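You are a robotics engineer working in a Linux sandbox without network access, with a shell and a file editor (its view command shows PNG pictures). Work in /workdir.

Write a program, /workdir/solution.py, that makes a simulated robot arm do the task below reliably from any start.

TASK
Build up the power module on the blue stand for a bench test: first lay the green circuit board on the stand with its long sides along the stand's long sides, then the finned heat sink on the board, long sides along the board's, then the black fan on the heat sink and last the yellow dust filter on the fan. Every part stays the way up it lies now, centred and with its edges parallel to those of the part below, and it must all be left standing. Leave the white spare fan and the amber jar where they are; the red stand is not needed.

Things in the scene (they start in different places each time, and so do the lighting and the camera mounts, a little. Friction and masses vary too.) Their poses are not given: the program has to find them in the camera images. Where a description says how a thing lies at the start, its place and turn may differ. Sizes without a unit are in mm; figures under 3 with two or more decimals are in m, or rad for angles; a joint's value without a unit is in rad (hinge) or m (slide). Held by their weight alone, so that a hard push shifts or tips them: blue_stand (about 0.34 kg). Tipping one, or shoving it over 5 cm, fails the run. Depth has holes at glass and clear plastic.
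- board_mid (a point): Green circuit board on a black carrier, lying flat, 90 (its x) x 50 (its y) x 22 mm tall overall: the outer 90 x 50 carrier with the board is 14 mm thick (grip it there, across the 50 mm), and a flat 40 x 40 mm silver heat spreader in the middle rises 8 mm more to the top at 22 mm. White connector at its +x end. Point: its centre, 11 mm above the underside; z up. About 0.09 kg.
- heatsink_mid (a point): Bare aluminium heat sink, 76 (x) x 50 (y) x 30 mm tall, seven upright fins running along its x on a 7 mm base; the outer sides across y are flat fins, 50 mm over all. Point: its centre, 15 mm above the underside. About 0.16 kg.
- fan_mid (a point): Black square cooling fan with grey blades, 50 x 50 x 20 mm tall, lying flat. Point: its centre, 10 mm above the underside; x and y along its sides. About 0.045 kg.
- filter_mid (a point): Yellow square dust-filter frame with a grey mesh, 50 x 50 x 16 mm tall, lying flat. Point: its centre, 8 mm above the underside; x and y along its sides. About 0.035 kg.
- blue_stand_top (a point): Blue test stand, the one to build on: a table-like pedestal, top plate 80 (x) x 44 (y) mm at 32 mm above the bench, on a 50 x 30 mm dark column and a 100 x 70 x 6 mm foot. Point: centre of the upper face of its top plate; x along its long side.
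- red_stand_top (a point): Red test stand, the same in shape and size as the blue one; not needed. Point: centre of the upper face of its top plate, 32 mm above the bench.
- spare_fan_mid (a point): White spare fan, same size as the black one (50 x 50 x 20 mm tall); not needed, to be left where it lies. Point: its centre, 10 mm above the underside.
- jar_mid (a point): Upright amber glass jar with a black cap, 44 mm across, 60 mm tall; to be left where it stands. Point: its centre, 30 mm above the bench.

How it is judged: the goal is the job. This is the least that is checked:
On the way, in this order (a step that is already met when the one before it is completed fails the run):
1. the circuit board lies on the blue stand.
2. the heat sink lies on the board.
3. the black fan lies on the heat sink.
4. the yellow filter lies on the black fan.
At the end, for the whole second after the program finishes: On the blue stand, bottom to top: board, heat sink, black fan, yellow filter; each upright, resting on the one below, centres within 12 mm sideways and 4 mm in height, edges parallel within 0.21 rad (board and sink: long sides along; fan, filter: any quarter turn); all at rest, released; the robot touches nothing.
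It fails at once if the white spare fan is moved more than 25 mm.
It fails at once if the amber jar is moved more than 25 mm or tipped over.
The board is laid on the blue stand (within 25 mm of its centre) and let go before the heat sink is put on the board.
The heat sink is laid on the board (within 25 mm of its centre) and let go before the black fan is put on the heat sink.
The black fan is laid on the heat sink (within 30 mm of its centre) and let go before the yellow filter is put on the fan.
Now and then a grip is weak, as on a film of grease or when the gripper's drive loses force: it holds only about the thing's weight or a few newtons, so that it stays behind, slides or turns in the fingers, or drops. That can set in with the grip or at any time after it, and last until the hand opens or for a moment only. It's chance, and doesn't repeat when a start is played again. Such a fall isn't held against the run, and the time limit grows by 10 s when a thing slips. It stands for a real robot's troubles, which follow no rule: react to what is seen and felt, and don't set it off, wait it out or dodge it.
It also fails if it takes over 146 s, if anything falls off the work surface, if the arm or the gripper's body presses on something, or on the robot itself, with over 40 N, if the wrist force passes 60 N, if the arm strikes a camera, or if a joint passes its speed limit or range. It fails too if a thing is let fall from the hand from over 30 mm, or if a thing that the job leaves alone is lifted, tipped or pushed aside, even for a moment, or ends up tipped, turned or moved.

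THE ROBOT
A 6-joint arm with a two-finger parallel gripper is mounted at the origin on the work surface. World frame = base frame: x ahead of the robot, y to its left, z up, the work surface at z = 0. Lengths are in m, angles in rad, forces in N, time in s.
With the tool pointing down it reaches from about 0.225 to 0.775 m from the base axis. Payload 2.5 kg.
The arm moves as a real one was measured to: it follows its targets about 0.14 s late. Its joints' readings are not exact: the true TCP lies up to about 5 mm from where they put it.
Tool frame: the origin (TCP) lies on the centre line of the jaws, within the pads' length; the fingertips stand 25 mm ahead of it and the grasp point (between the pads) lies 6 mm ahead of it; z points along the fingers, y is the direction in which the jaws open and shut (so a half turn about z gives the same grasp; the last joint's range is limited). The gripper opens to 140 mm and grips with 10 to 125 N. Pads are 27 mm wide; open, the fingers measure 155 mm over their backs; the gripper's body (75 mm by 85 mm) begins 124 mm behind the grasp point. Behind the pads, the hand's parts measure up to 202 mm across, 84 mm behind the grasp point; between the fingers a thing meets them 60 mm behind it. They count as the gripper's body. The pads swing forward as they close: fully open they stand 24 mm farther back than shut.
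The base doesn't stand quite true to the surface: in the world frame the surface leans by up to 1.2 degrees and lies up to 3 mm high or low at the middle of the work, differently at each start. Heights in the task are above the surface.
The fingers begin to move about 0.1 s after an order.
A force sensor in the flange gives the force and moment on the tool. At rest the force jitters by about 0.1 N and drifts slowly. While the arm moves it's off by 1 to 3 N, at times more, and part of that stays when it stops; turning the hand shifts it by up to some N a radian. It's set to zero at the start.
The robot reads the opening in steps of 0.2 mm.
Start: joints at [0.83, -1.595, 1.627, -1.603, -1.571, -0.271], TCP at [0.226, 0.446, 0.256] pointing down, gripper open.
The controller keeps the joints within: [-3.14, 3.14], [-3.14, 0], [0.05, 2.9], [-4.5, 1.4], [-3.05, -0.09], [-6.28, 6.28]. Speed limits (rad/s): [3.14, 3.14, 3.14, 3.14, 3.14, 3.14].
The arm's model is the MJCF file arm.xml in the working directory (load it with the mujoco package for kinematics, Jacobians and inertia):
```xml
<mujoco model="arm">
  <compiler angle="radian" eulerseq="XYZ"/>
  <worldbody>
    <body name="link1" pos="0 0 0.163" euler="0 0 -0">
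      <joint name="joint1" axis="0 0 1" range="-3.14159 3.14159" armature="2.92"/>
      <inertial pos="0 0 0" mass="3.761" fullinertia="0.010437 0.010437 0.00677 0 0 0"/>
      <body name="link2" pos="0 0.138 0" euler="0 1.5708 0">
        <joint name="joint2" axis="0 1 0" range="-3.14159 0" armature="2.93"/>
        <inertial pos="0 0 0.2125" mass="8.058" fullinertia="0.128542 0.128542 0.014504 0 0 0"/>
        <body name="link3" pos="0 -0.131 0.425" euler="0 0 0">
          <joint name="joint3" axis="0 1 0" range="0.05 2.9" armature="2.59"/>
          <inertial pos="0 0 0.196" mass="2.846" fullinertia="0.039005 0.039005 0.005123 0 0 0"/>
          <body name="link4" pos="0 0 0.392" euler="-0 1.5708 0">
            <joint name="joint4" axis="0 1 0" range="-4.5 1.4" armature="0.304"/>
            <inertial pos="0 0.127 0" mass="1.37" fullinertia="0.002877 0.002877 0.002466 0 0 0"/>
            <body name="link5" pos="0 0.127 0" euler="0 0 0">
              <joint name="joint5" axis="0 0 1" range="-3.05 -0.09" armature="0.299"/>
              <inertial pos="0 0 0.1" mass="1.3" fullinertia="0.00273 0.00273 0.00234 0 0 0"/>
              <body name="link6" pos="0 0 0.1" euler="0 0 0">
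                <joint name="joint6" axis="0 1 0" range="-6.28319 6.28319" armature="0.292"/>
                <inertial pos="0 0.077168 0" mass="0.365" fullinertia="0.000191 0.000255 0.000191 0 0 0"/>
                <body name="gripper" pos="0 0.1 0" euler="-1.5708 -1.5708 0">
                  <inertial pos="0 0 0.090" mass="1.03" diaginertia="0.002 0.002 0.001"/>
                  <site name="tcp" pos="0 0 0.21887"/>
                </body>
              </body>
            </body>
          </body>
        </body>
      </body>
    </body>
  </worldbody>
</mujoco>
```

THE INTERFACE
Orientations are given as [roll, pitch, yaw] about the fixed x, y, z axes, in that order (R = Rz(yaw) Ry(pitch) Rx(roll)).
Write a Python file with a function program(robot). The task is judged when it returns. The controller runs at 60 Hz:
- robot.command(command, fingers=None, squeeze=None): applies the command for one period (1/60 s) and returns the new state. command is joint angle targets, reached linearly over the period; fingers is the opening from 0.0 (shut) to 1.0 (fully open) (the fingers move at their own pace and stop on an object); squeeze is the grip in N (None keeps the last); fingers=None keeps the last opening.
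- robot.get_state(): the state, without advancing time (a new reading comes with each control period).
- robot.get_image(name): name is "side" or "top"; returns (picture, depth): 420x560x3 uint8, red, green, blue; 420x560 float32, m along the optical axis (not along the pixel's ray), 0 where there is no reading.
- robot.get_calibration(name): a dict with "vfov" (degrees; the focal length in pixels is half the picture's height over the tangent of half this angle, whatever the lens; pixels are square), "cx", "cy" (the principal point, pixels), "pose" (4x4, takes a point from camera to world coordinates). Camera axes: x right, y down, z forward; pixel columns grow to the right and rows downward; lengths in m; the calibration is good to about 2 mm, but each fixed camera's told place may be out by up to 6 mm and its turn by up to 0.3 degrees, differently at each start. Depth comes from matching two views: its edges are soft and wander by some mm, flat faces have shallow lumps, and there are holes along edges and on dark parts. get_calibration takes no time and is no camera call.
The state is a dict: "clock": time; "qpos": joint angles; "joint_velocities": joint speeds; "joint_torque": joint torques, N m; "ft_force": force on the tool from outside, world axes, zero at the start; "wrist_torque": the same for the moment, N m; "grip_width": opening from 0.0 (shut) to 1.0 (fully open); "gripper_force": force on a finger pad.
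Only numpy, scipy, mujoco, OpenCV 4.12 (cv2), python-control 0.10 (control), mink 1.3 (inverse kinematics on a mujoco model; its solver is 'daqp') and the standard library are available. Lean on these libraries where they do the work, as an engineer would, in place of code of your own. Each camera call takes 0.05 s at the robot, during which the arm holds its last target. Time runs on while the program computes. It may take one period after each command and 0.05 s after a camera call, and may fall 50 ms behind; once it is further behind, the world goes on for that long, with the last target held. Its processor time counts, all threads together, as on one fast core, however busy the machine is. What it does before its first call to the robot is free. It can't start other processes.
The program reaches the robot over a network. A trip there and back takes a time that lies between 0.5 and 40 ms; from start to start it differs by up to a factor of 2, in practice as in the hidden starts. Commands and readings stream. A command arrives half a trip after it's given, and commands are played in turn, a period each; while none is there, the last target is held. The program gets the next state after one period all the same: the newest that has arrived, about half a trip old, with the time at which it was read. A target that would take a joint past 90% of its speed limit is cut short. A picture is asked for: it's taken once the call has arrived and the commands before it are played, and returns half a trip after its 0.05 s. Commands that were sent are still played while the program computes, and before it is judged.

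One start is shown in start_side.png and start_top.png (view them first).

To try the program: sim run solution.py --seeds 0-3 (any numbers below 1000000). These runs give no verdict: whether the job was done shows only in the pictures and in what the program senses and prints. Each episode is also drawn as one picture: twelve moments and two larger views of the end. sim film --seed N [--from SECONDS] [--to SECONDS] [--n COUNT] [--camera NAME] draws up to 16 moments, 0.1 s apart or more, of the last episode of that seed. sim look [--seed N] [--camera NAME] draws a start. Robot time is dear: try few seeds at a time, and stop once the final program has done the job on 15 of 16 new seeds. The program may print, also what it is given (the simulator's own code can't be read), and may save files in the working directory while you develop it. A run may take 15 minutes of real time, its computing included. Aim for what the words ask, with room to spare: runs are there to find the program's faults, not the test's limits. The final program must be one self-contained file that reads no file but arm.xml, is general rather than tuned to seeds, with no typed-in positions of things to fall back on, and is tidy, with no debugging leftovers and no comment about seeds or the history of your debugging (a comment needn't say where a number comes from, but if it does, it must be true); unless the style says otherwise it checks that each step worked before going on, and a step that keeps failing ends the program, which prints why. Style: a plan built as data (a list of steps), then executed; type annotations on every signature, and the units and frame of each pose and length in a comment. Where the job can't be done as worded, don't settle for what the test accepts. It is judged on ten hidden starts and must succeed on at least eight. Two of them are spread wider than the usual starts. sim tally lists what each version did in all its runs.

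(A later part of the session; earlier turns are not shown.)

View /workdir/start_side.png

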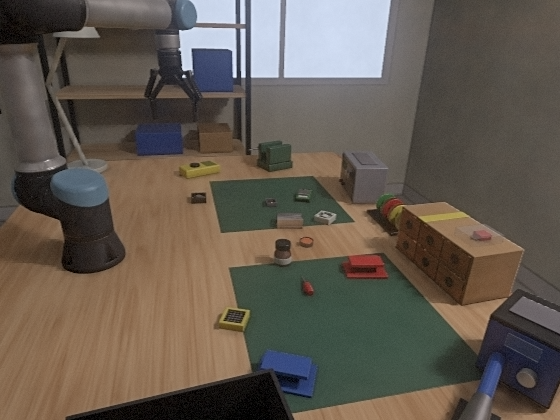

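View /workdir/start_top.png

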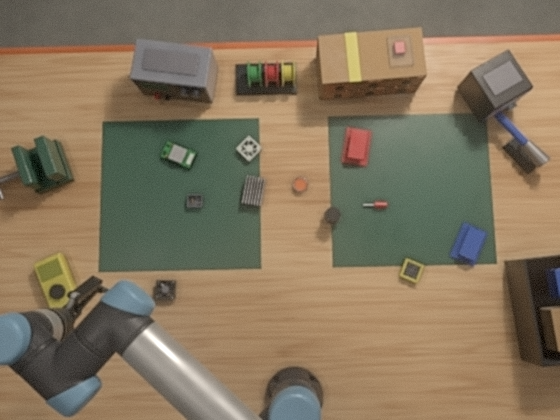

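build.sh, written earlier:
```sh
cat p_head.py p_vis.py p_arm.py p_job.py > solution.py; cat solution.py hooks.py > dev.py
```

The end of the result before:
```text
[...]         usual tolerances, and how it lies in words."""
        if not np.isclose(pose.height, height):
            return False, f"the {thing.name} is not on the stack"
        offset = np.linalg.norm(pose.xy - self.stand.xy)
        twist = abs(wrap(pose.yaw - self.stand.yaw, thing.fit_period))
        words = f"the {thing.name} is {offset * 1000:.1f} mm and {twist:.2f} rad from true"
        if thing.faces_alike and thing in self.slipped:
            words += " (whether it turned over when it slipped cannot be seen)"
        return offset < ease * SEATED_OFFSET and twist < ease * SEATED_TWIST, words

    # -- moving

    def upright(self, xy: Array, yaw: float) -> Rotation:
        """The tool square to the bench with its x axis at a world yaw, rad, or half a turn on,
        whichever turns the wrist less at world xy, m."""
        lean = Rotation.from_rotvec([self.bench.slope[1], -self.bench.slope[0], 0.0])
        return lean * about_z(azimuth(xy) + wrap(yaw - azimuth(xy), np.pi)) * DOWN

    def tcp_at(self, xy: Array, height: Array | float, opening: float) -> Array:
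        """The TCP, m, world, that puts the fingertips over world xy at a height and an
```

```bash
cd /workdir; md5sum solution.py; sim run solution.py --seeds 200-207 | tee fin1.txt; python ends.py $(seq 200 207)
```

View /workdir/pics/v.png

```text
3928c3fa226bc47763c958ab3b264d02  solution.py
seed 200: ran (75.23 s, 3.73 s of it while the program computed)
  peaks (forces smoothed over 0.04 s; joint_speed as a share of its limit): {'wrist_N': 6.93, 'joint_speed': 0.63}
  printed:
      8.4 s  done: calibrate the camera; 4 sightings of the fingertips agree
     16.2 s  done: survey the stand; it stands at [ 0.375 -0.21 ] m
     29.8 s  done: lay the circuit board on the blue stand; the circuit board is 0.2 mm and 0.01 rad from true
     45.5 s  done: lay the heat sink on the circuit board; the heat sink is 0.7 mm and 0.00 rad from true
     60.1 s  done: lay the black fan on the heat sink; the black fan is 1.9 mm and 0.03 rad from true
     73.7 s  done: lay the dust filter on the black fan; the dust filter is 0.6 mm and 0.00 rad from true
    All steps are done.
seed 201: ran (76.64 s, 3.35 s of it while the program computed)
  peaks (forces smoothed over 0.04 s; joint_speed as a share of its limit): {'wrist_N': 5.68, 'joint_speed': 0.63}
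  printed:
      8.5 s  done: calibrate the camera; 4 sightings of the fingertips agree
     17.9 s  done: survey the stand; it stands at [0.448 0.356] m
     31.9 s  done: lay the circuit board on the blue stand; the circuit board is 0.1 mm and 0.00 rad from true
     46.4 s  done: lay the heat sink on the circuit board; the heat sink is 0.3 mm and 0.00 rad from true
     59.6 s  done: lay the black fan on the heat sink; the black fan is 2.0 mm and 0.01 rad from true
     75.0 s  done: lay the dust filter on the black fan; the dust filter is 1.9 mm and 0.02 rad from true
    All steps are done.
seed 202: ran (76.55 s, 3.52 s of it while the program computed)
  peaks (forces smoothed over 0.04 s; joint_speed as a share of its limit): {'wrist_N': 5.63, 'joint_speed': 0.62}
  printed:
      8.4 s  done: calibrate the camera; 4 sightings of the fingertips agree
     17.4 s  done: survey the stand; it stands at [0.623 0.194] m
     32.0 s  done: lay the circuit board on the blue stand; the circuit board is 2.2 mm and 0.00 rad from true
     46.5 s  done: lay the heat sink on the circuit board; the heat sink is 1.6 mm and 0.00 rad from true
     62.5 s  done: lay the black fan on the heat sink; the black fan is 1.0 mm and 0.01 rad from true
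     74.9 s  done: lay the dust filter on the black fan; the dust filter is 1.5 mm and 0.01 rad from true
    All steps are done.
seed 203: ran (78.54 s, 3.84 s of it while the program computed)
  peaks (forces smoothed over 0.04 s; joint_speed as a share of its limit): {'wrist_N': 6.29, 'joint_speed': 0.63}
  printed:
      8.4 s  done: calibrate the camera; 4 sightings of the fingertips agree
     15.8 s  done: survey the stand; it stands at [ 0.332 -0.334] m
     31.1 s  done: lay the circuit board on the blue stand; the circuit board is 2.7 mm and 0.00 rad from true
     46.8 s  done: lay the heat sink on the circuit board; the heat sink is 1.7 mm and 0.01 rad from true
     62.2 s  done: lay the black fan on the heat sink; the black fan is 0.7 mm and 0.02 rad from true
     76.9 s  done: lay the dust filter on the black fan; the dust filter is 1.1 mm and 0.01 rad from true
    All steps are done.
seed 204: ran (77.19 s, 3.57 s of it while the program computed)
  peaks (forces smoothed over 0.04 s; joint_speed as a share of its limit): {'wrist_N': 5.69, 'joint_speed': 0.63}
  printed:
      8.4 s  done: calibrate the camera; 4 sightings of the fingertips agree
     16.7 s  done: survey the stand; it stands at [0.419 0.499] m
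     31.9 s  done: lay the circuit board on the blue stand; the circuit board is 0.6 mm and 0.02 rad from true
     49.6 s  done: lay the heat sink on the circuit board; the heat sink is 3.1 mm and 0.01 rad from true
     62.4 s  done: lay the black fan on the heat sink; the black fan is 1.9 mm and 0.00 rad from true
     75.6 s  done: lay the dust filter on the black fan; the dust filter is 1.9 mm and 0.01 rad from true
    All steps are done.
seed 205: ran (92.09 s, 4.29 s of it while the program computed)
  peaks (forces smoothed over 0.04 s; joint_speed as a share of its limit): {'wrist_N': 6.81, 'joint_speed': 0.63}
  printed:
      8.3 s  done: calibrate the camera; 4 sightings of the fingertips agree
     16.2 s  done: survey the stand; it stands at [ 0.462 -0.147] m
     31.0 s  could not lay the circuit board on the blue stand: the circuit board is 5.8 mm and 0.02 rad from true
     45.3 s  done: lay the circuit board on the blue stand; the circuit board is 2.9 mm and 0.02 rad from true
     61.5 s  done: lay the heat sink on the circuit board; the heat sink is 1.5 mm and 0.01 rad from true
     76.7 s  done: lay the black fan on the heat sink; the black fan is 1.3 mm and 0.00 rad from true
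     90.5 s  done: lay the dust filter on the black fan; the dust filter is 2.6 mm and 0.04 rad from true
    All steps are done.
seed 206: ran (92.19 s, 4.44 s of it while the program computed)
  peaks (forces smoothed over 0.04 s; joint_speed as a share of its limit): {'wrist_N': 7.96, 'joint_speed': 0.63}
  printed:
      8.3 s  done: calibrate the camera; 4 sightings of the fingertips agree
     17.2 s  done: survey the stand; it stands at [0.704 0.039] m
     30.7 s  done: lay the circuit board on the blue stand; the circuit board is 0.7 mm and 0.00 rad from true
     45.8 s  could not lay the heat sink on the circuit board: the heat sink is 5.9 mm and 0.00 rad from true
     61.2 s  done: lay the heat sink on the circuit board; the heat sink is 1.5 mm and 0.00 rad from true
     77.0 s  done: lay the black fan on the heat sink; the black fan is 0.6 mm and 0.02 rad from true
     90.6 s  done: lay the dust filter on the black fan; the dust filter is 1.4 mm and 0.01 rad from true
    All steps are done.
seed 207: ran (77.4 s, 3.47 s of it while the program computed)
  peaks (forces smoothed over 0.04 s; joint_speed as a share of its limit): {'wrist_N': 4.86, 'joint_speed': 0.62}
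  printed:
      8.4 s  done: calibrate the camera; 4 sightings of the fingertips agree
     16.2 s  done: survey the stand; it stands at [ 0.529 -0.07 ] m
     29.9 s  done: lay the circuit board on the blue stand; the circuit board is 3.1 mm and 0.01 rad from true
     45.2 s  done: lay the heat sink on the circuit board; the heat sink is 2.4 mm and 0.00 rad from true
     62.0 s  done: lay the black fan on the heat sink; the black fan is 2.8 mm and 0.02 rad from true
     75.8 s  done: lay the dust filter on the black fan; the dust filter is 1.9 mm and 0.00 rad from true
    All steps are done.
seed 200 drawn, picture: /workdir/pics/film_68_200.png
seed 201 drawn, picture: /workdir/pics/film_68_201.png
seed 202 drawn, picture: /workdir/pics/film_68_202.png
seed 203 drawn, picture: /workdir/pics/film_68_203.png
seed 204 drawn, picture: /workdir/pics/film_68_204.png
seed 205 drawn, picture: /workdir/pics/film_68_205.png
seed 206 drawn, picture: /workdir/pics/film_68_206.png
seed 207 drawn, picture: /workdir/pics/film_68_207.png
8 run
```

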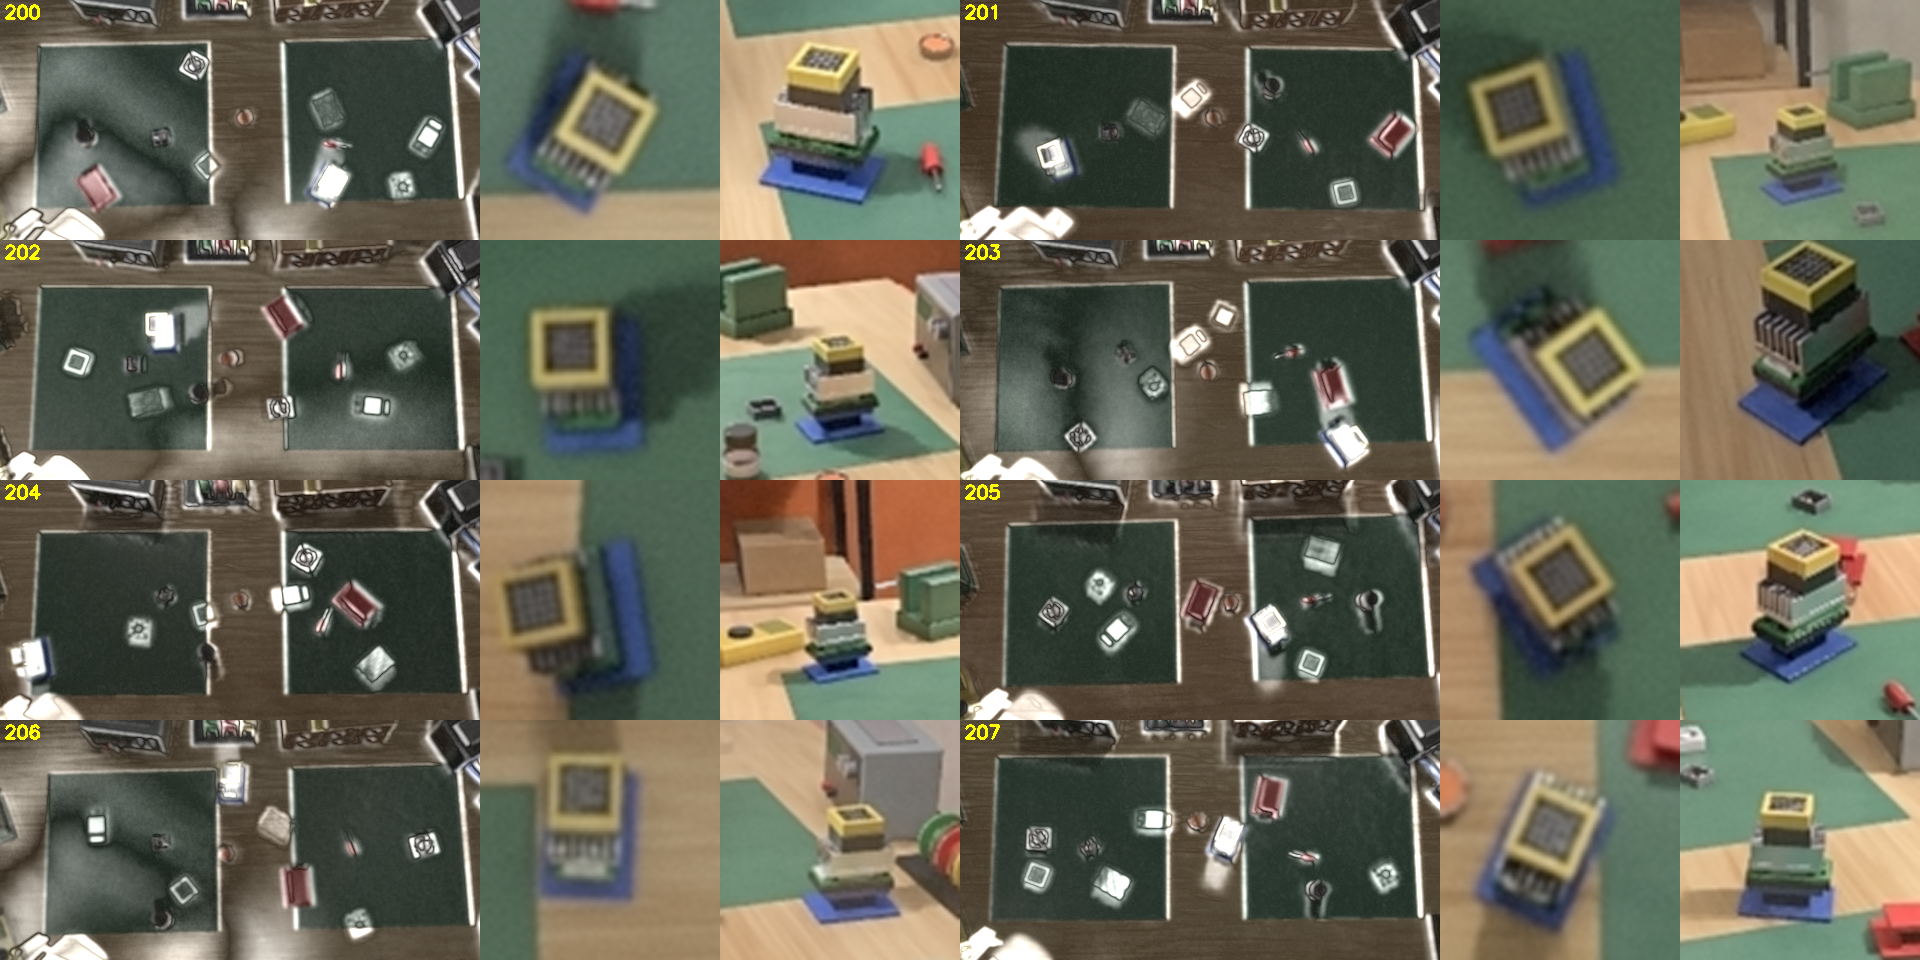

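```bash
cd /workdir; md5sum solution.py; sim run solution.py --seeds 208-215 | tee fin2.txt; python ends.py $(seq 208 215)
```

View /workdir/pics/v.png

```text
3928c3fa226bc47763c958ab3b264d02  solution.py
seed 208: ran (86.12 s, 3.75 s of it while the program computed)
  peaks (forces smoothed over 0.04 s; joint_speed as a share of its limit): {'wrist_N': 5.75, 'joint_speed': 0.62}
  printed:
      8.3 s  done: calibrate the camera; 4 sightings of the fingertips agree
     16.2 s  done: survey the stand; it stands at [ 0.481 -0.494] m
     33.9 s  done: lay the circuit board on the blue stand; the circuit board is 1.0 mm and 0.01 rad from true
     51.4 s  done: lay the heat sink on the circuit board; the heat sink is 0.7 mm and 0.00 rad from true
     69.5 s  done: lay the black fan on the heat sink; the black fan is 2.1 mm and 0.01 rad from true
     84.5 s  done: lay the dust filter on the black fan; the dust filter is 0.2 mm and 0.01 rad from true
    All steps are done.
seed 209: ran (76.05 s, 3.73 s of it while the program computed)
  peaks (forces smoothed over 0.04 s; joint_speed as a share of its limit): {'wrist_N': 6.07, 'joint_speed': 0.62}
  printed:
      8.4 s  done: calibrate the camera; 4 sightings of the fingertips agree
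     16.5 s  done: survey the stand; it stands at [0.474 0.198] m
     31.3 s  done: lay the circuit board on the blue stand; the circuit board is 0.4 mm and 0.00 rad from true
     46.7 s  done: lay the heat sink on the circuit board; the heat sink is 0.7 mm and 0.01 rad from true
     61.7 s  done: lay the black fan on the heat sink; the black fan is 1.2 mm and 0.02 rad from true
     74.5 s  done: lay the dust filter on the black fan; the dust filter is 2.8 mm and 0.01 rad from true
    All steps are done.
seed 210: ran (76.98 s, 3.49 s of it while the program computed)
  peaks (forces smoothed over 0.04 s; joint_speed as a share of its limit): {'wrist_N': 6.42, 'joint_speed': 0.62}
  printed:
      8.3 s  done: calibrate the camera; 4 sightings of the fingertips agree
     16.5 s  done: survey the stand; it stands at [ 0.613 -0.061] m
     33.0 s  done: lay the circuit board on the blue stand; the circuit board is 3.5 mm and 0.00 rad from true
     48.5 s  done: lay the heat sink on the circuit board; the heat sink is 1.5 mm and 0.00 rad from true
     62.2 s  done: lay the black fan on the heat sink; the black fan is 1.9 mm and 0.03 rad from true
     75.4 s  done: lay the dust filter on the black fan; the dust filter is 2.7 mm and 0.05 rad from true
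    All steps are done.
seed 211: ran (76.89 s, 3.41 s of it while the program computed)
  peaks (forces smoothed over 0.04 s; joint_speed as a share of its limit): {'wrist_N': 4.79, 'joint_speed': 0.61}
  printed:
      8.5 s  done: calibrate the camera; 4 sightings of the fingertips agree
     17.0 s  done: survey the stand; it stands at [ 0.636 -0.131] m
     30.8 s  done: lay the circuit board on the blue stand; the circuit board is 0.7 mm and 0.00 rad from true
     47.7 s  done: lay the heat sink on the circuit board; the heat sink is 2.1 mm and 0.00 rad from true
     61.7 s  done: lay the black fan on the heat sink; the black fan is 1.4 mm and 0.01 rad from true
     75.3 s  done: lay the dust filter on the black fan; the dust filter is 1.3 mm and 0.02 rad from true
    All steps are done.
seed 212: ran (76.53 s, 3.48 s of it while the program computed)
  peaks (forces smoothed over 0.04 s; joint_speed as a share of its limit): {'wrist_N': 8.79, 'joint_speed': 0.63}
  printed:
      8.2 s  done: calibrate the camera; 4 sightings of the fingertips agree
     15.7 s  done: survey the stand; it stands at [ 0.369 -0.272] m
     29.7 s  done: lay the circuit board on the blue stand; the circuit board is 1.4 mm and 0.00 rad from true
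     46.0 s  done: lay the heat sink on the circuit board; the heat sink is 1.6 mm and 0.00 rad from true
     61.3 s  done: lay the black fan on the heat sink; the black fan is 1.5 mm and 0.04 rad from true
     74.9 s  done: lay the dust filter on the black fan; the dust filter is 2.6 mm and 0.01 rad from true
    All steps are done.
seed 213: ran (81.61 s, 3.52 s of it while the program computed)
  peaks (forces smoothed over 0.04 s; joint_speed as a share of its limit): {'wrist_N': 4.55, 'joint_speed': 0.61}
  printed:
      8.2 s  done: calibrate the camera; 4 sightings of the fingertips agree
     15.7 s  done: survey the stand; it stands at [ 0.566 -0.428] m
     32.0 s  done: lay the circuit board on the blue stand; the circuit board is 1.4 mm and 0.00 rad from true
     47.9 s  done: lay the heat sink on the circuit board; the heat sink is 1.0 mm and 0.01 rad from true
     65.3 s  done: lay the black fan on the heat sink; the black fan is 1.3 mm and 0.01 rad from true
     80.0 s  done: lay the dust filter on the black fan; the dust filter is 3.3 mm and 0.02 rad from true
    All steps are done.
seed 214: ran (86.97 s, 4.17 s of it while the program computed)
  peaks (forces smoothed over 0.04 s; joint_speed as a share of its limit): {'wrist_N': 7.37, 'joint_speed': 0.63}
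  printed:
      8.4 s  done: calibrate the camera; 4 sightings of the fingertips agree
     16.4 s  done: survey the stand; it stands at [ 0.386 -0.308] m
     30.3 s  done: lay the circuit board on the blue stand; the circuit board is 4.5 mm and 0.00 rad from true
     36.9 s  could not lay the heat sink on the circuit board: the heat sink slipped out of the hand
     55.5 s  done: lay the heat sink on the circuit board; the heat sink is 3.0 mm and 0.00 rad from true
     70.2 s  done: lay the black fan on the heat sink; the black fan is 2.9 mm and 0.02 rad from true
     85.4 s  done: lay the dust filter on the black fan; the dust filter is 3.1 mm and 0.01 rad from true
    All steps are done.
seed 215: ran (77.93 s, 3.29 s of it while the program computed)
  peaks (forces smoothed over 0.04 s; joint_speed as a share of its limit): {'wrist_N': 4.61, 'joint_speed': 0.59}
  printed:
      8.2 s  done: calibrate the camera; 4 sightings of the fingertips agree
     17.1 s  done: survey the stand; it stands at [0.564 0.428] m
     34.0 s  done: lay the circuit board on the blue stand; the circuit board is 1.1 mm and 0.00 rad from true
     49.3 s  done: lay the heat sink on the circuit board; the heat sink is 1.1 mm and 0.00 rad from true
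     62.1 s  done: lay the black fan on the heat sink; the black fan is 2.1 mm and 0.02 rad from true
     76.3 s  done: lay the dust filter on the black fan; the dust filter is 1.7 mm and 0.02 rad from true
    All steps are done.
seed 208 drawn, picture: /workdir/pics/film_76_208.png
seed 209 drawn, picture: /workdir/pics/film_76_209.png
seed 210 drawn, picture: /workdir/pics/film_76_210.png
seed 211 drawn, picture: /workdir/pics/film_76_211.png
seed 212 drawn, picture: /workdir/pics/film_76_212.png
seed 213 drawn, picture: /workdir/pics/film_76_213.png
seed 214 drawn, picture: /workdir/pics/film_76_214.png
seed 215 drawn, picture: /workdir/pics/film_76_215.png
8 run
```

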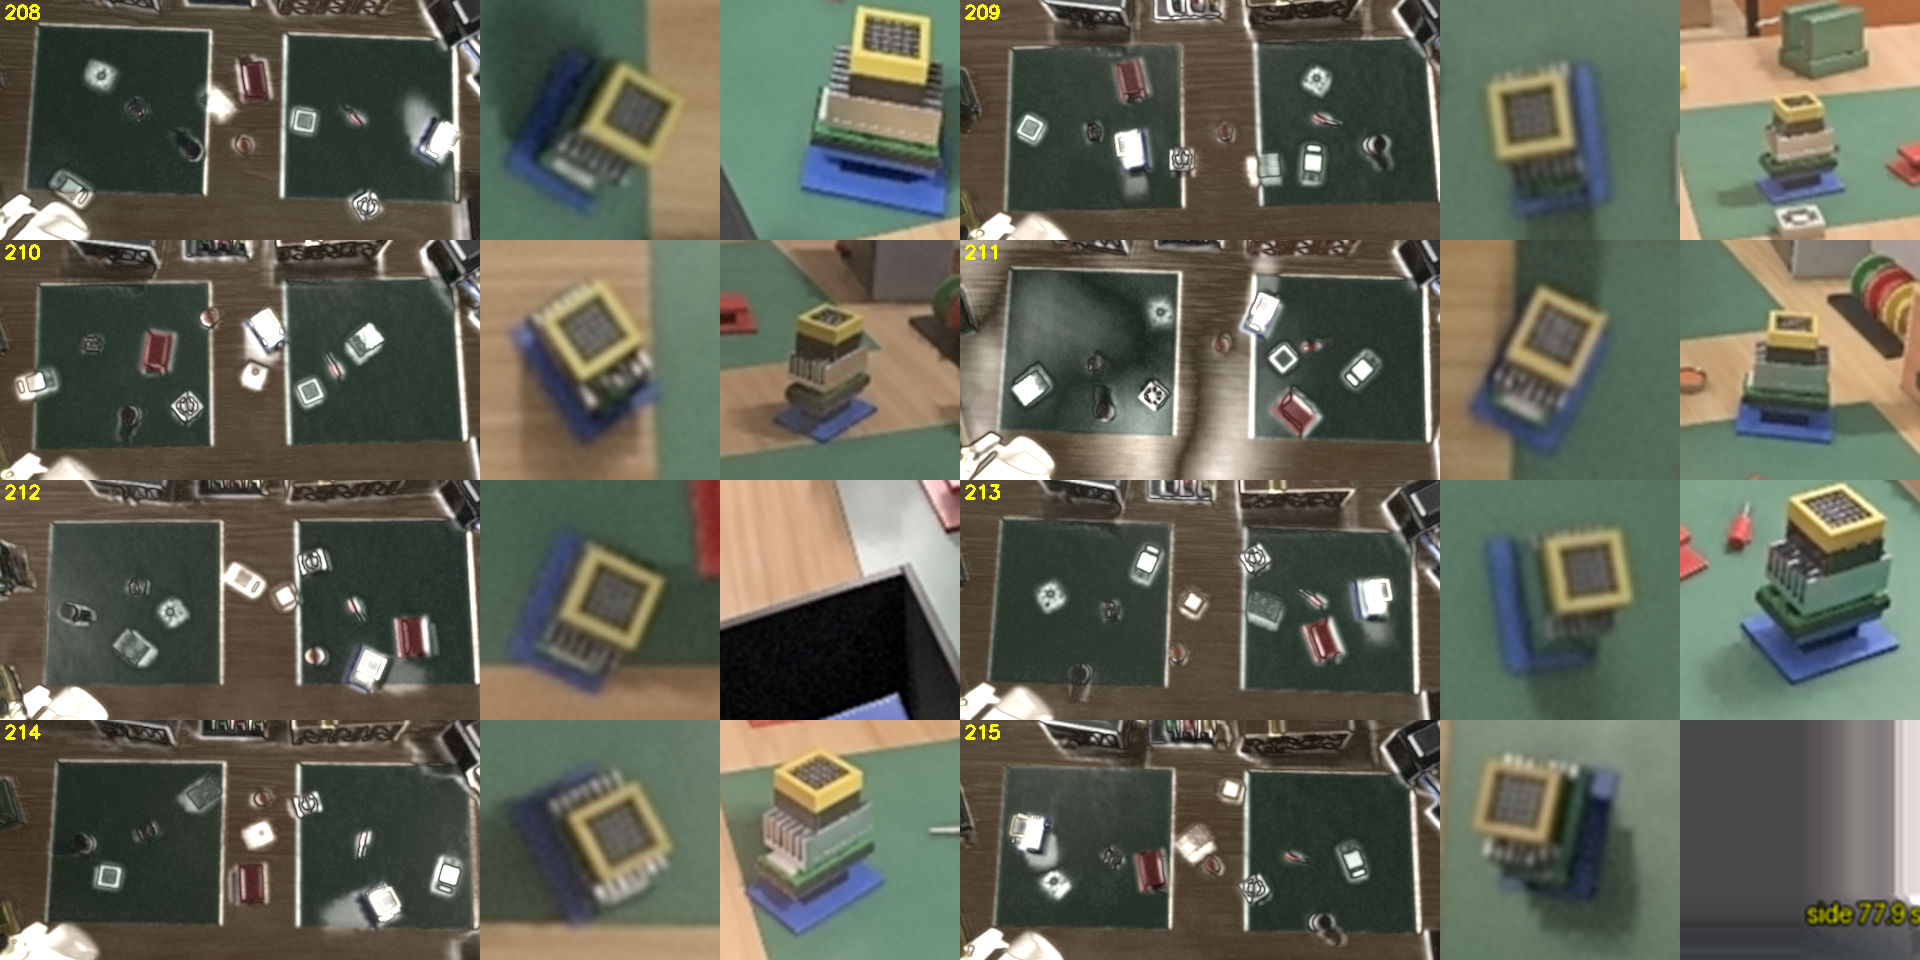

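```bash
cd /workdir; python - <<'E'
import cv2,numpy as np,ast
cv2.imwrite('pics/v.png',np.hstack([cv2.resize(cv2.imread(f'pics/film_76_{s}.png')[790:1110,720:1120],None,fx=2.2,fy=2.2,interpolation=cv2.INTER_CUBIC) for s in (212,215)]))
src=open('solution.py').read(); t=ast.parse(src)
print('unannotated:',[f.name for f in ast.walk(t) if isinstance(f,ast.FunctionDef) and (f.returns is None or any(a.annotation is None and a.arg!='self' for a in f.args.args))])
names={n.id for n in ast.walk(t) if isinstance(n,ast.Name)}
print('unused imports:',[a.asname or a.name for n in ast.walk(t) if isinstance(n,(ast.Import,ast.ImportFrom)) for a in n.names if (a.asname or a.name) not in names])
print(len(src.splitlines()),'lines')
E
grep -n -i "seed\|debug\|pickle\|open(" solution.py; md5sum solution.py; sim tally | tail -25
mkdir -p dev; mv a[0-9]*.py t[0-9]*.py t_vis.py p_*.py exp*.py e2.py v.py v1.py v2.py st.py lg.py cap.py dev.py inj.py inject.py hooks.py ends.py build.sh out*.txt fin*.txt data dev/; rm -rf __pycache__; ls
```

View /workdir/pics/v.png

```text
unannotated: []
unused imports: ['annotations']
995 lines
3928c3fa226bc47763c958ab3b264d02  solution.py
versions 1-1: 2 runs
version 2, cap.py: 18 runs, on seeds 2-19; peak wrist force 0 N, highest fall 0 mm, largest shift of a thing to be left alone 0 mm
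version 3, exp1.py: 1 runs, on seeds 0; peak wrist force 15 N, highest fall 0 mm, largest shift of a thing to be left alone 0 mm
version 4, exp2.py: 3 runs, on seeds 1-3; peak wrist force 2 N, highest fall 0 mm, largest shift of a thing to be left alone 0 mm
version 5, dev.py: 2 runs, on seeds 0-1; peak wrist force 50 N, highest fall 0 mm, largest shift of a thing to be left alone 4 mm
version 6, dev.py: 4 runs, on seeds 2-5; peak wrist force 8 N, highest fall 0 mm, largest shift of a thing to be left alone 0 mm
version 7, dev.py: 8 runs, on seeds 6-13; peak wrist force 7 N, highest fall 29 mm, largest shift of a thing to be left alone 0 mm
version 8, inj.py: 4 runs, on seeds 14-17; peak wrist force 9 N, highest fall 90 mm, largest shift of a thing to be left alone 10 mm
version 9, inj.py: 4 runs, on seeds 18-21; peak wrist force 0 N, highest fall 0 mm, largest shift of a thing to be left alone 0 mm
version 10, inj.py: 4 runs, on seeds 18-21; peak wrist force 8 N, highest fall 80 mm, largest shift of a thing to be left alone 0 mm
version 11, solution.py: 8 runs, on seeds 100-107; peak wrist force 8 N, highest fall 0 mm, largest shift of a thing to be left alone 0 mm
version 12, dev.py: 2 runs, on seeds 105,107; peak wrist force 8 N, highest fall 0 mm, largest shift of a thing to be left alone 0 mm
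version 13, solution.py as it stands: 16 runs, on seeds 200-215; peak wrist force 9 N, highest fall 0 mm, largest shift of a thing to be left alone 0 mm
arm.xml
dev
pics
solution.py
start_side.png
start_top.png
```

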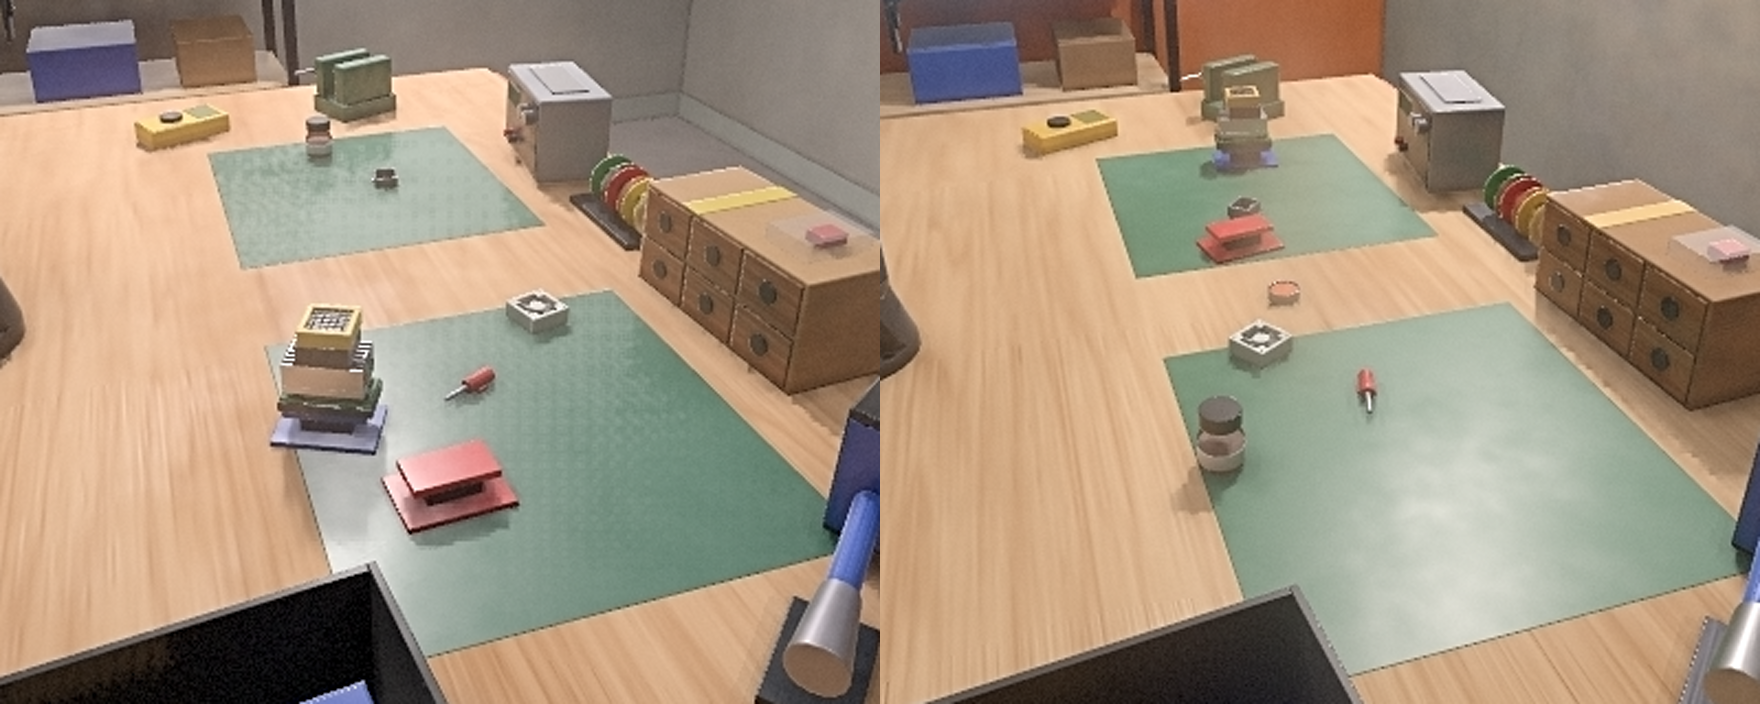

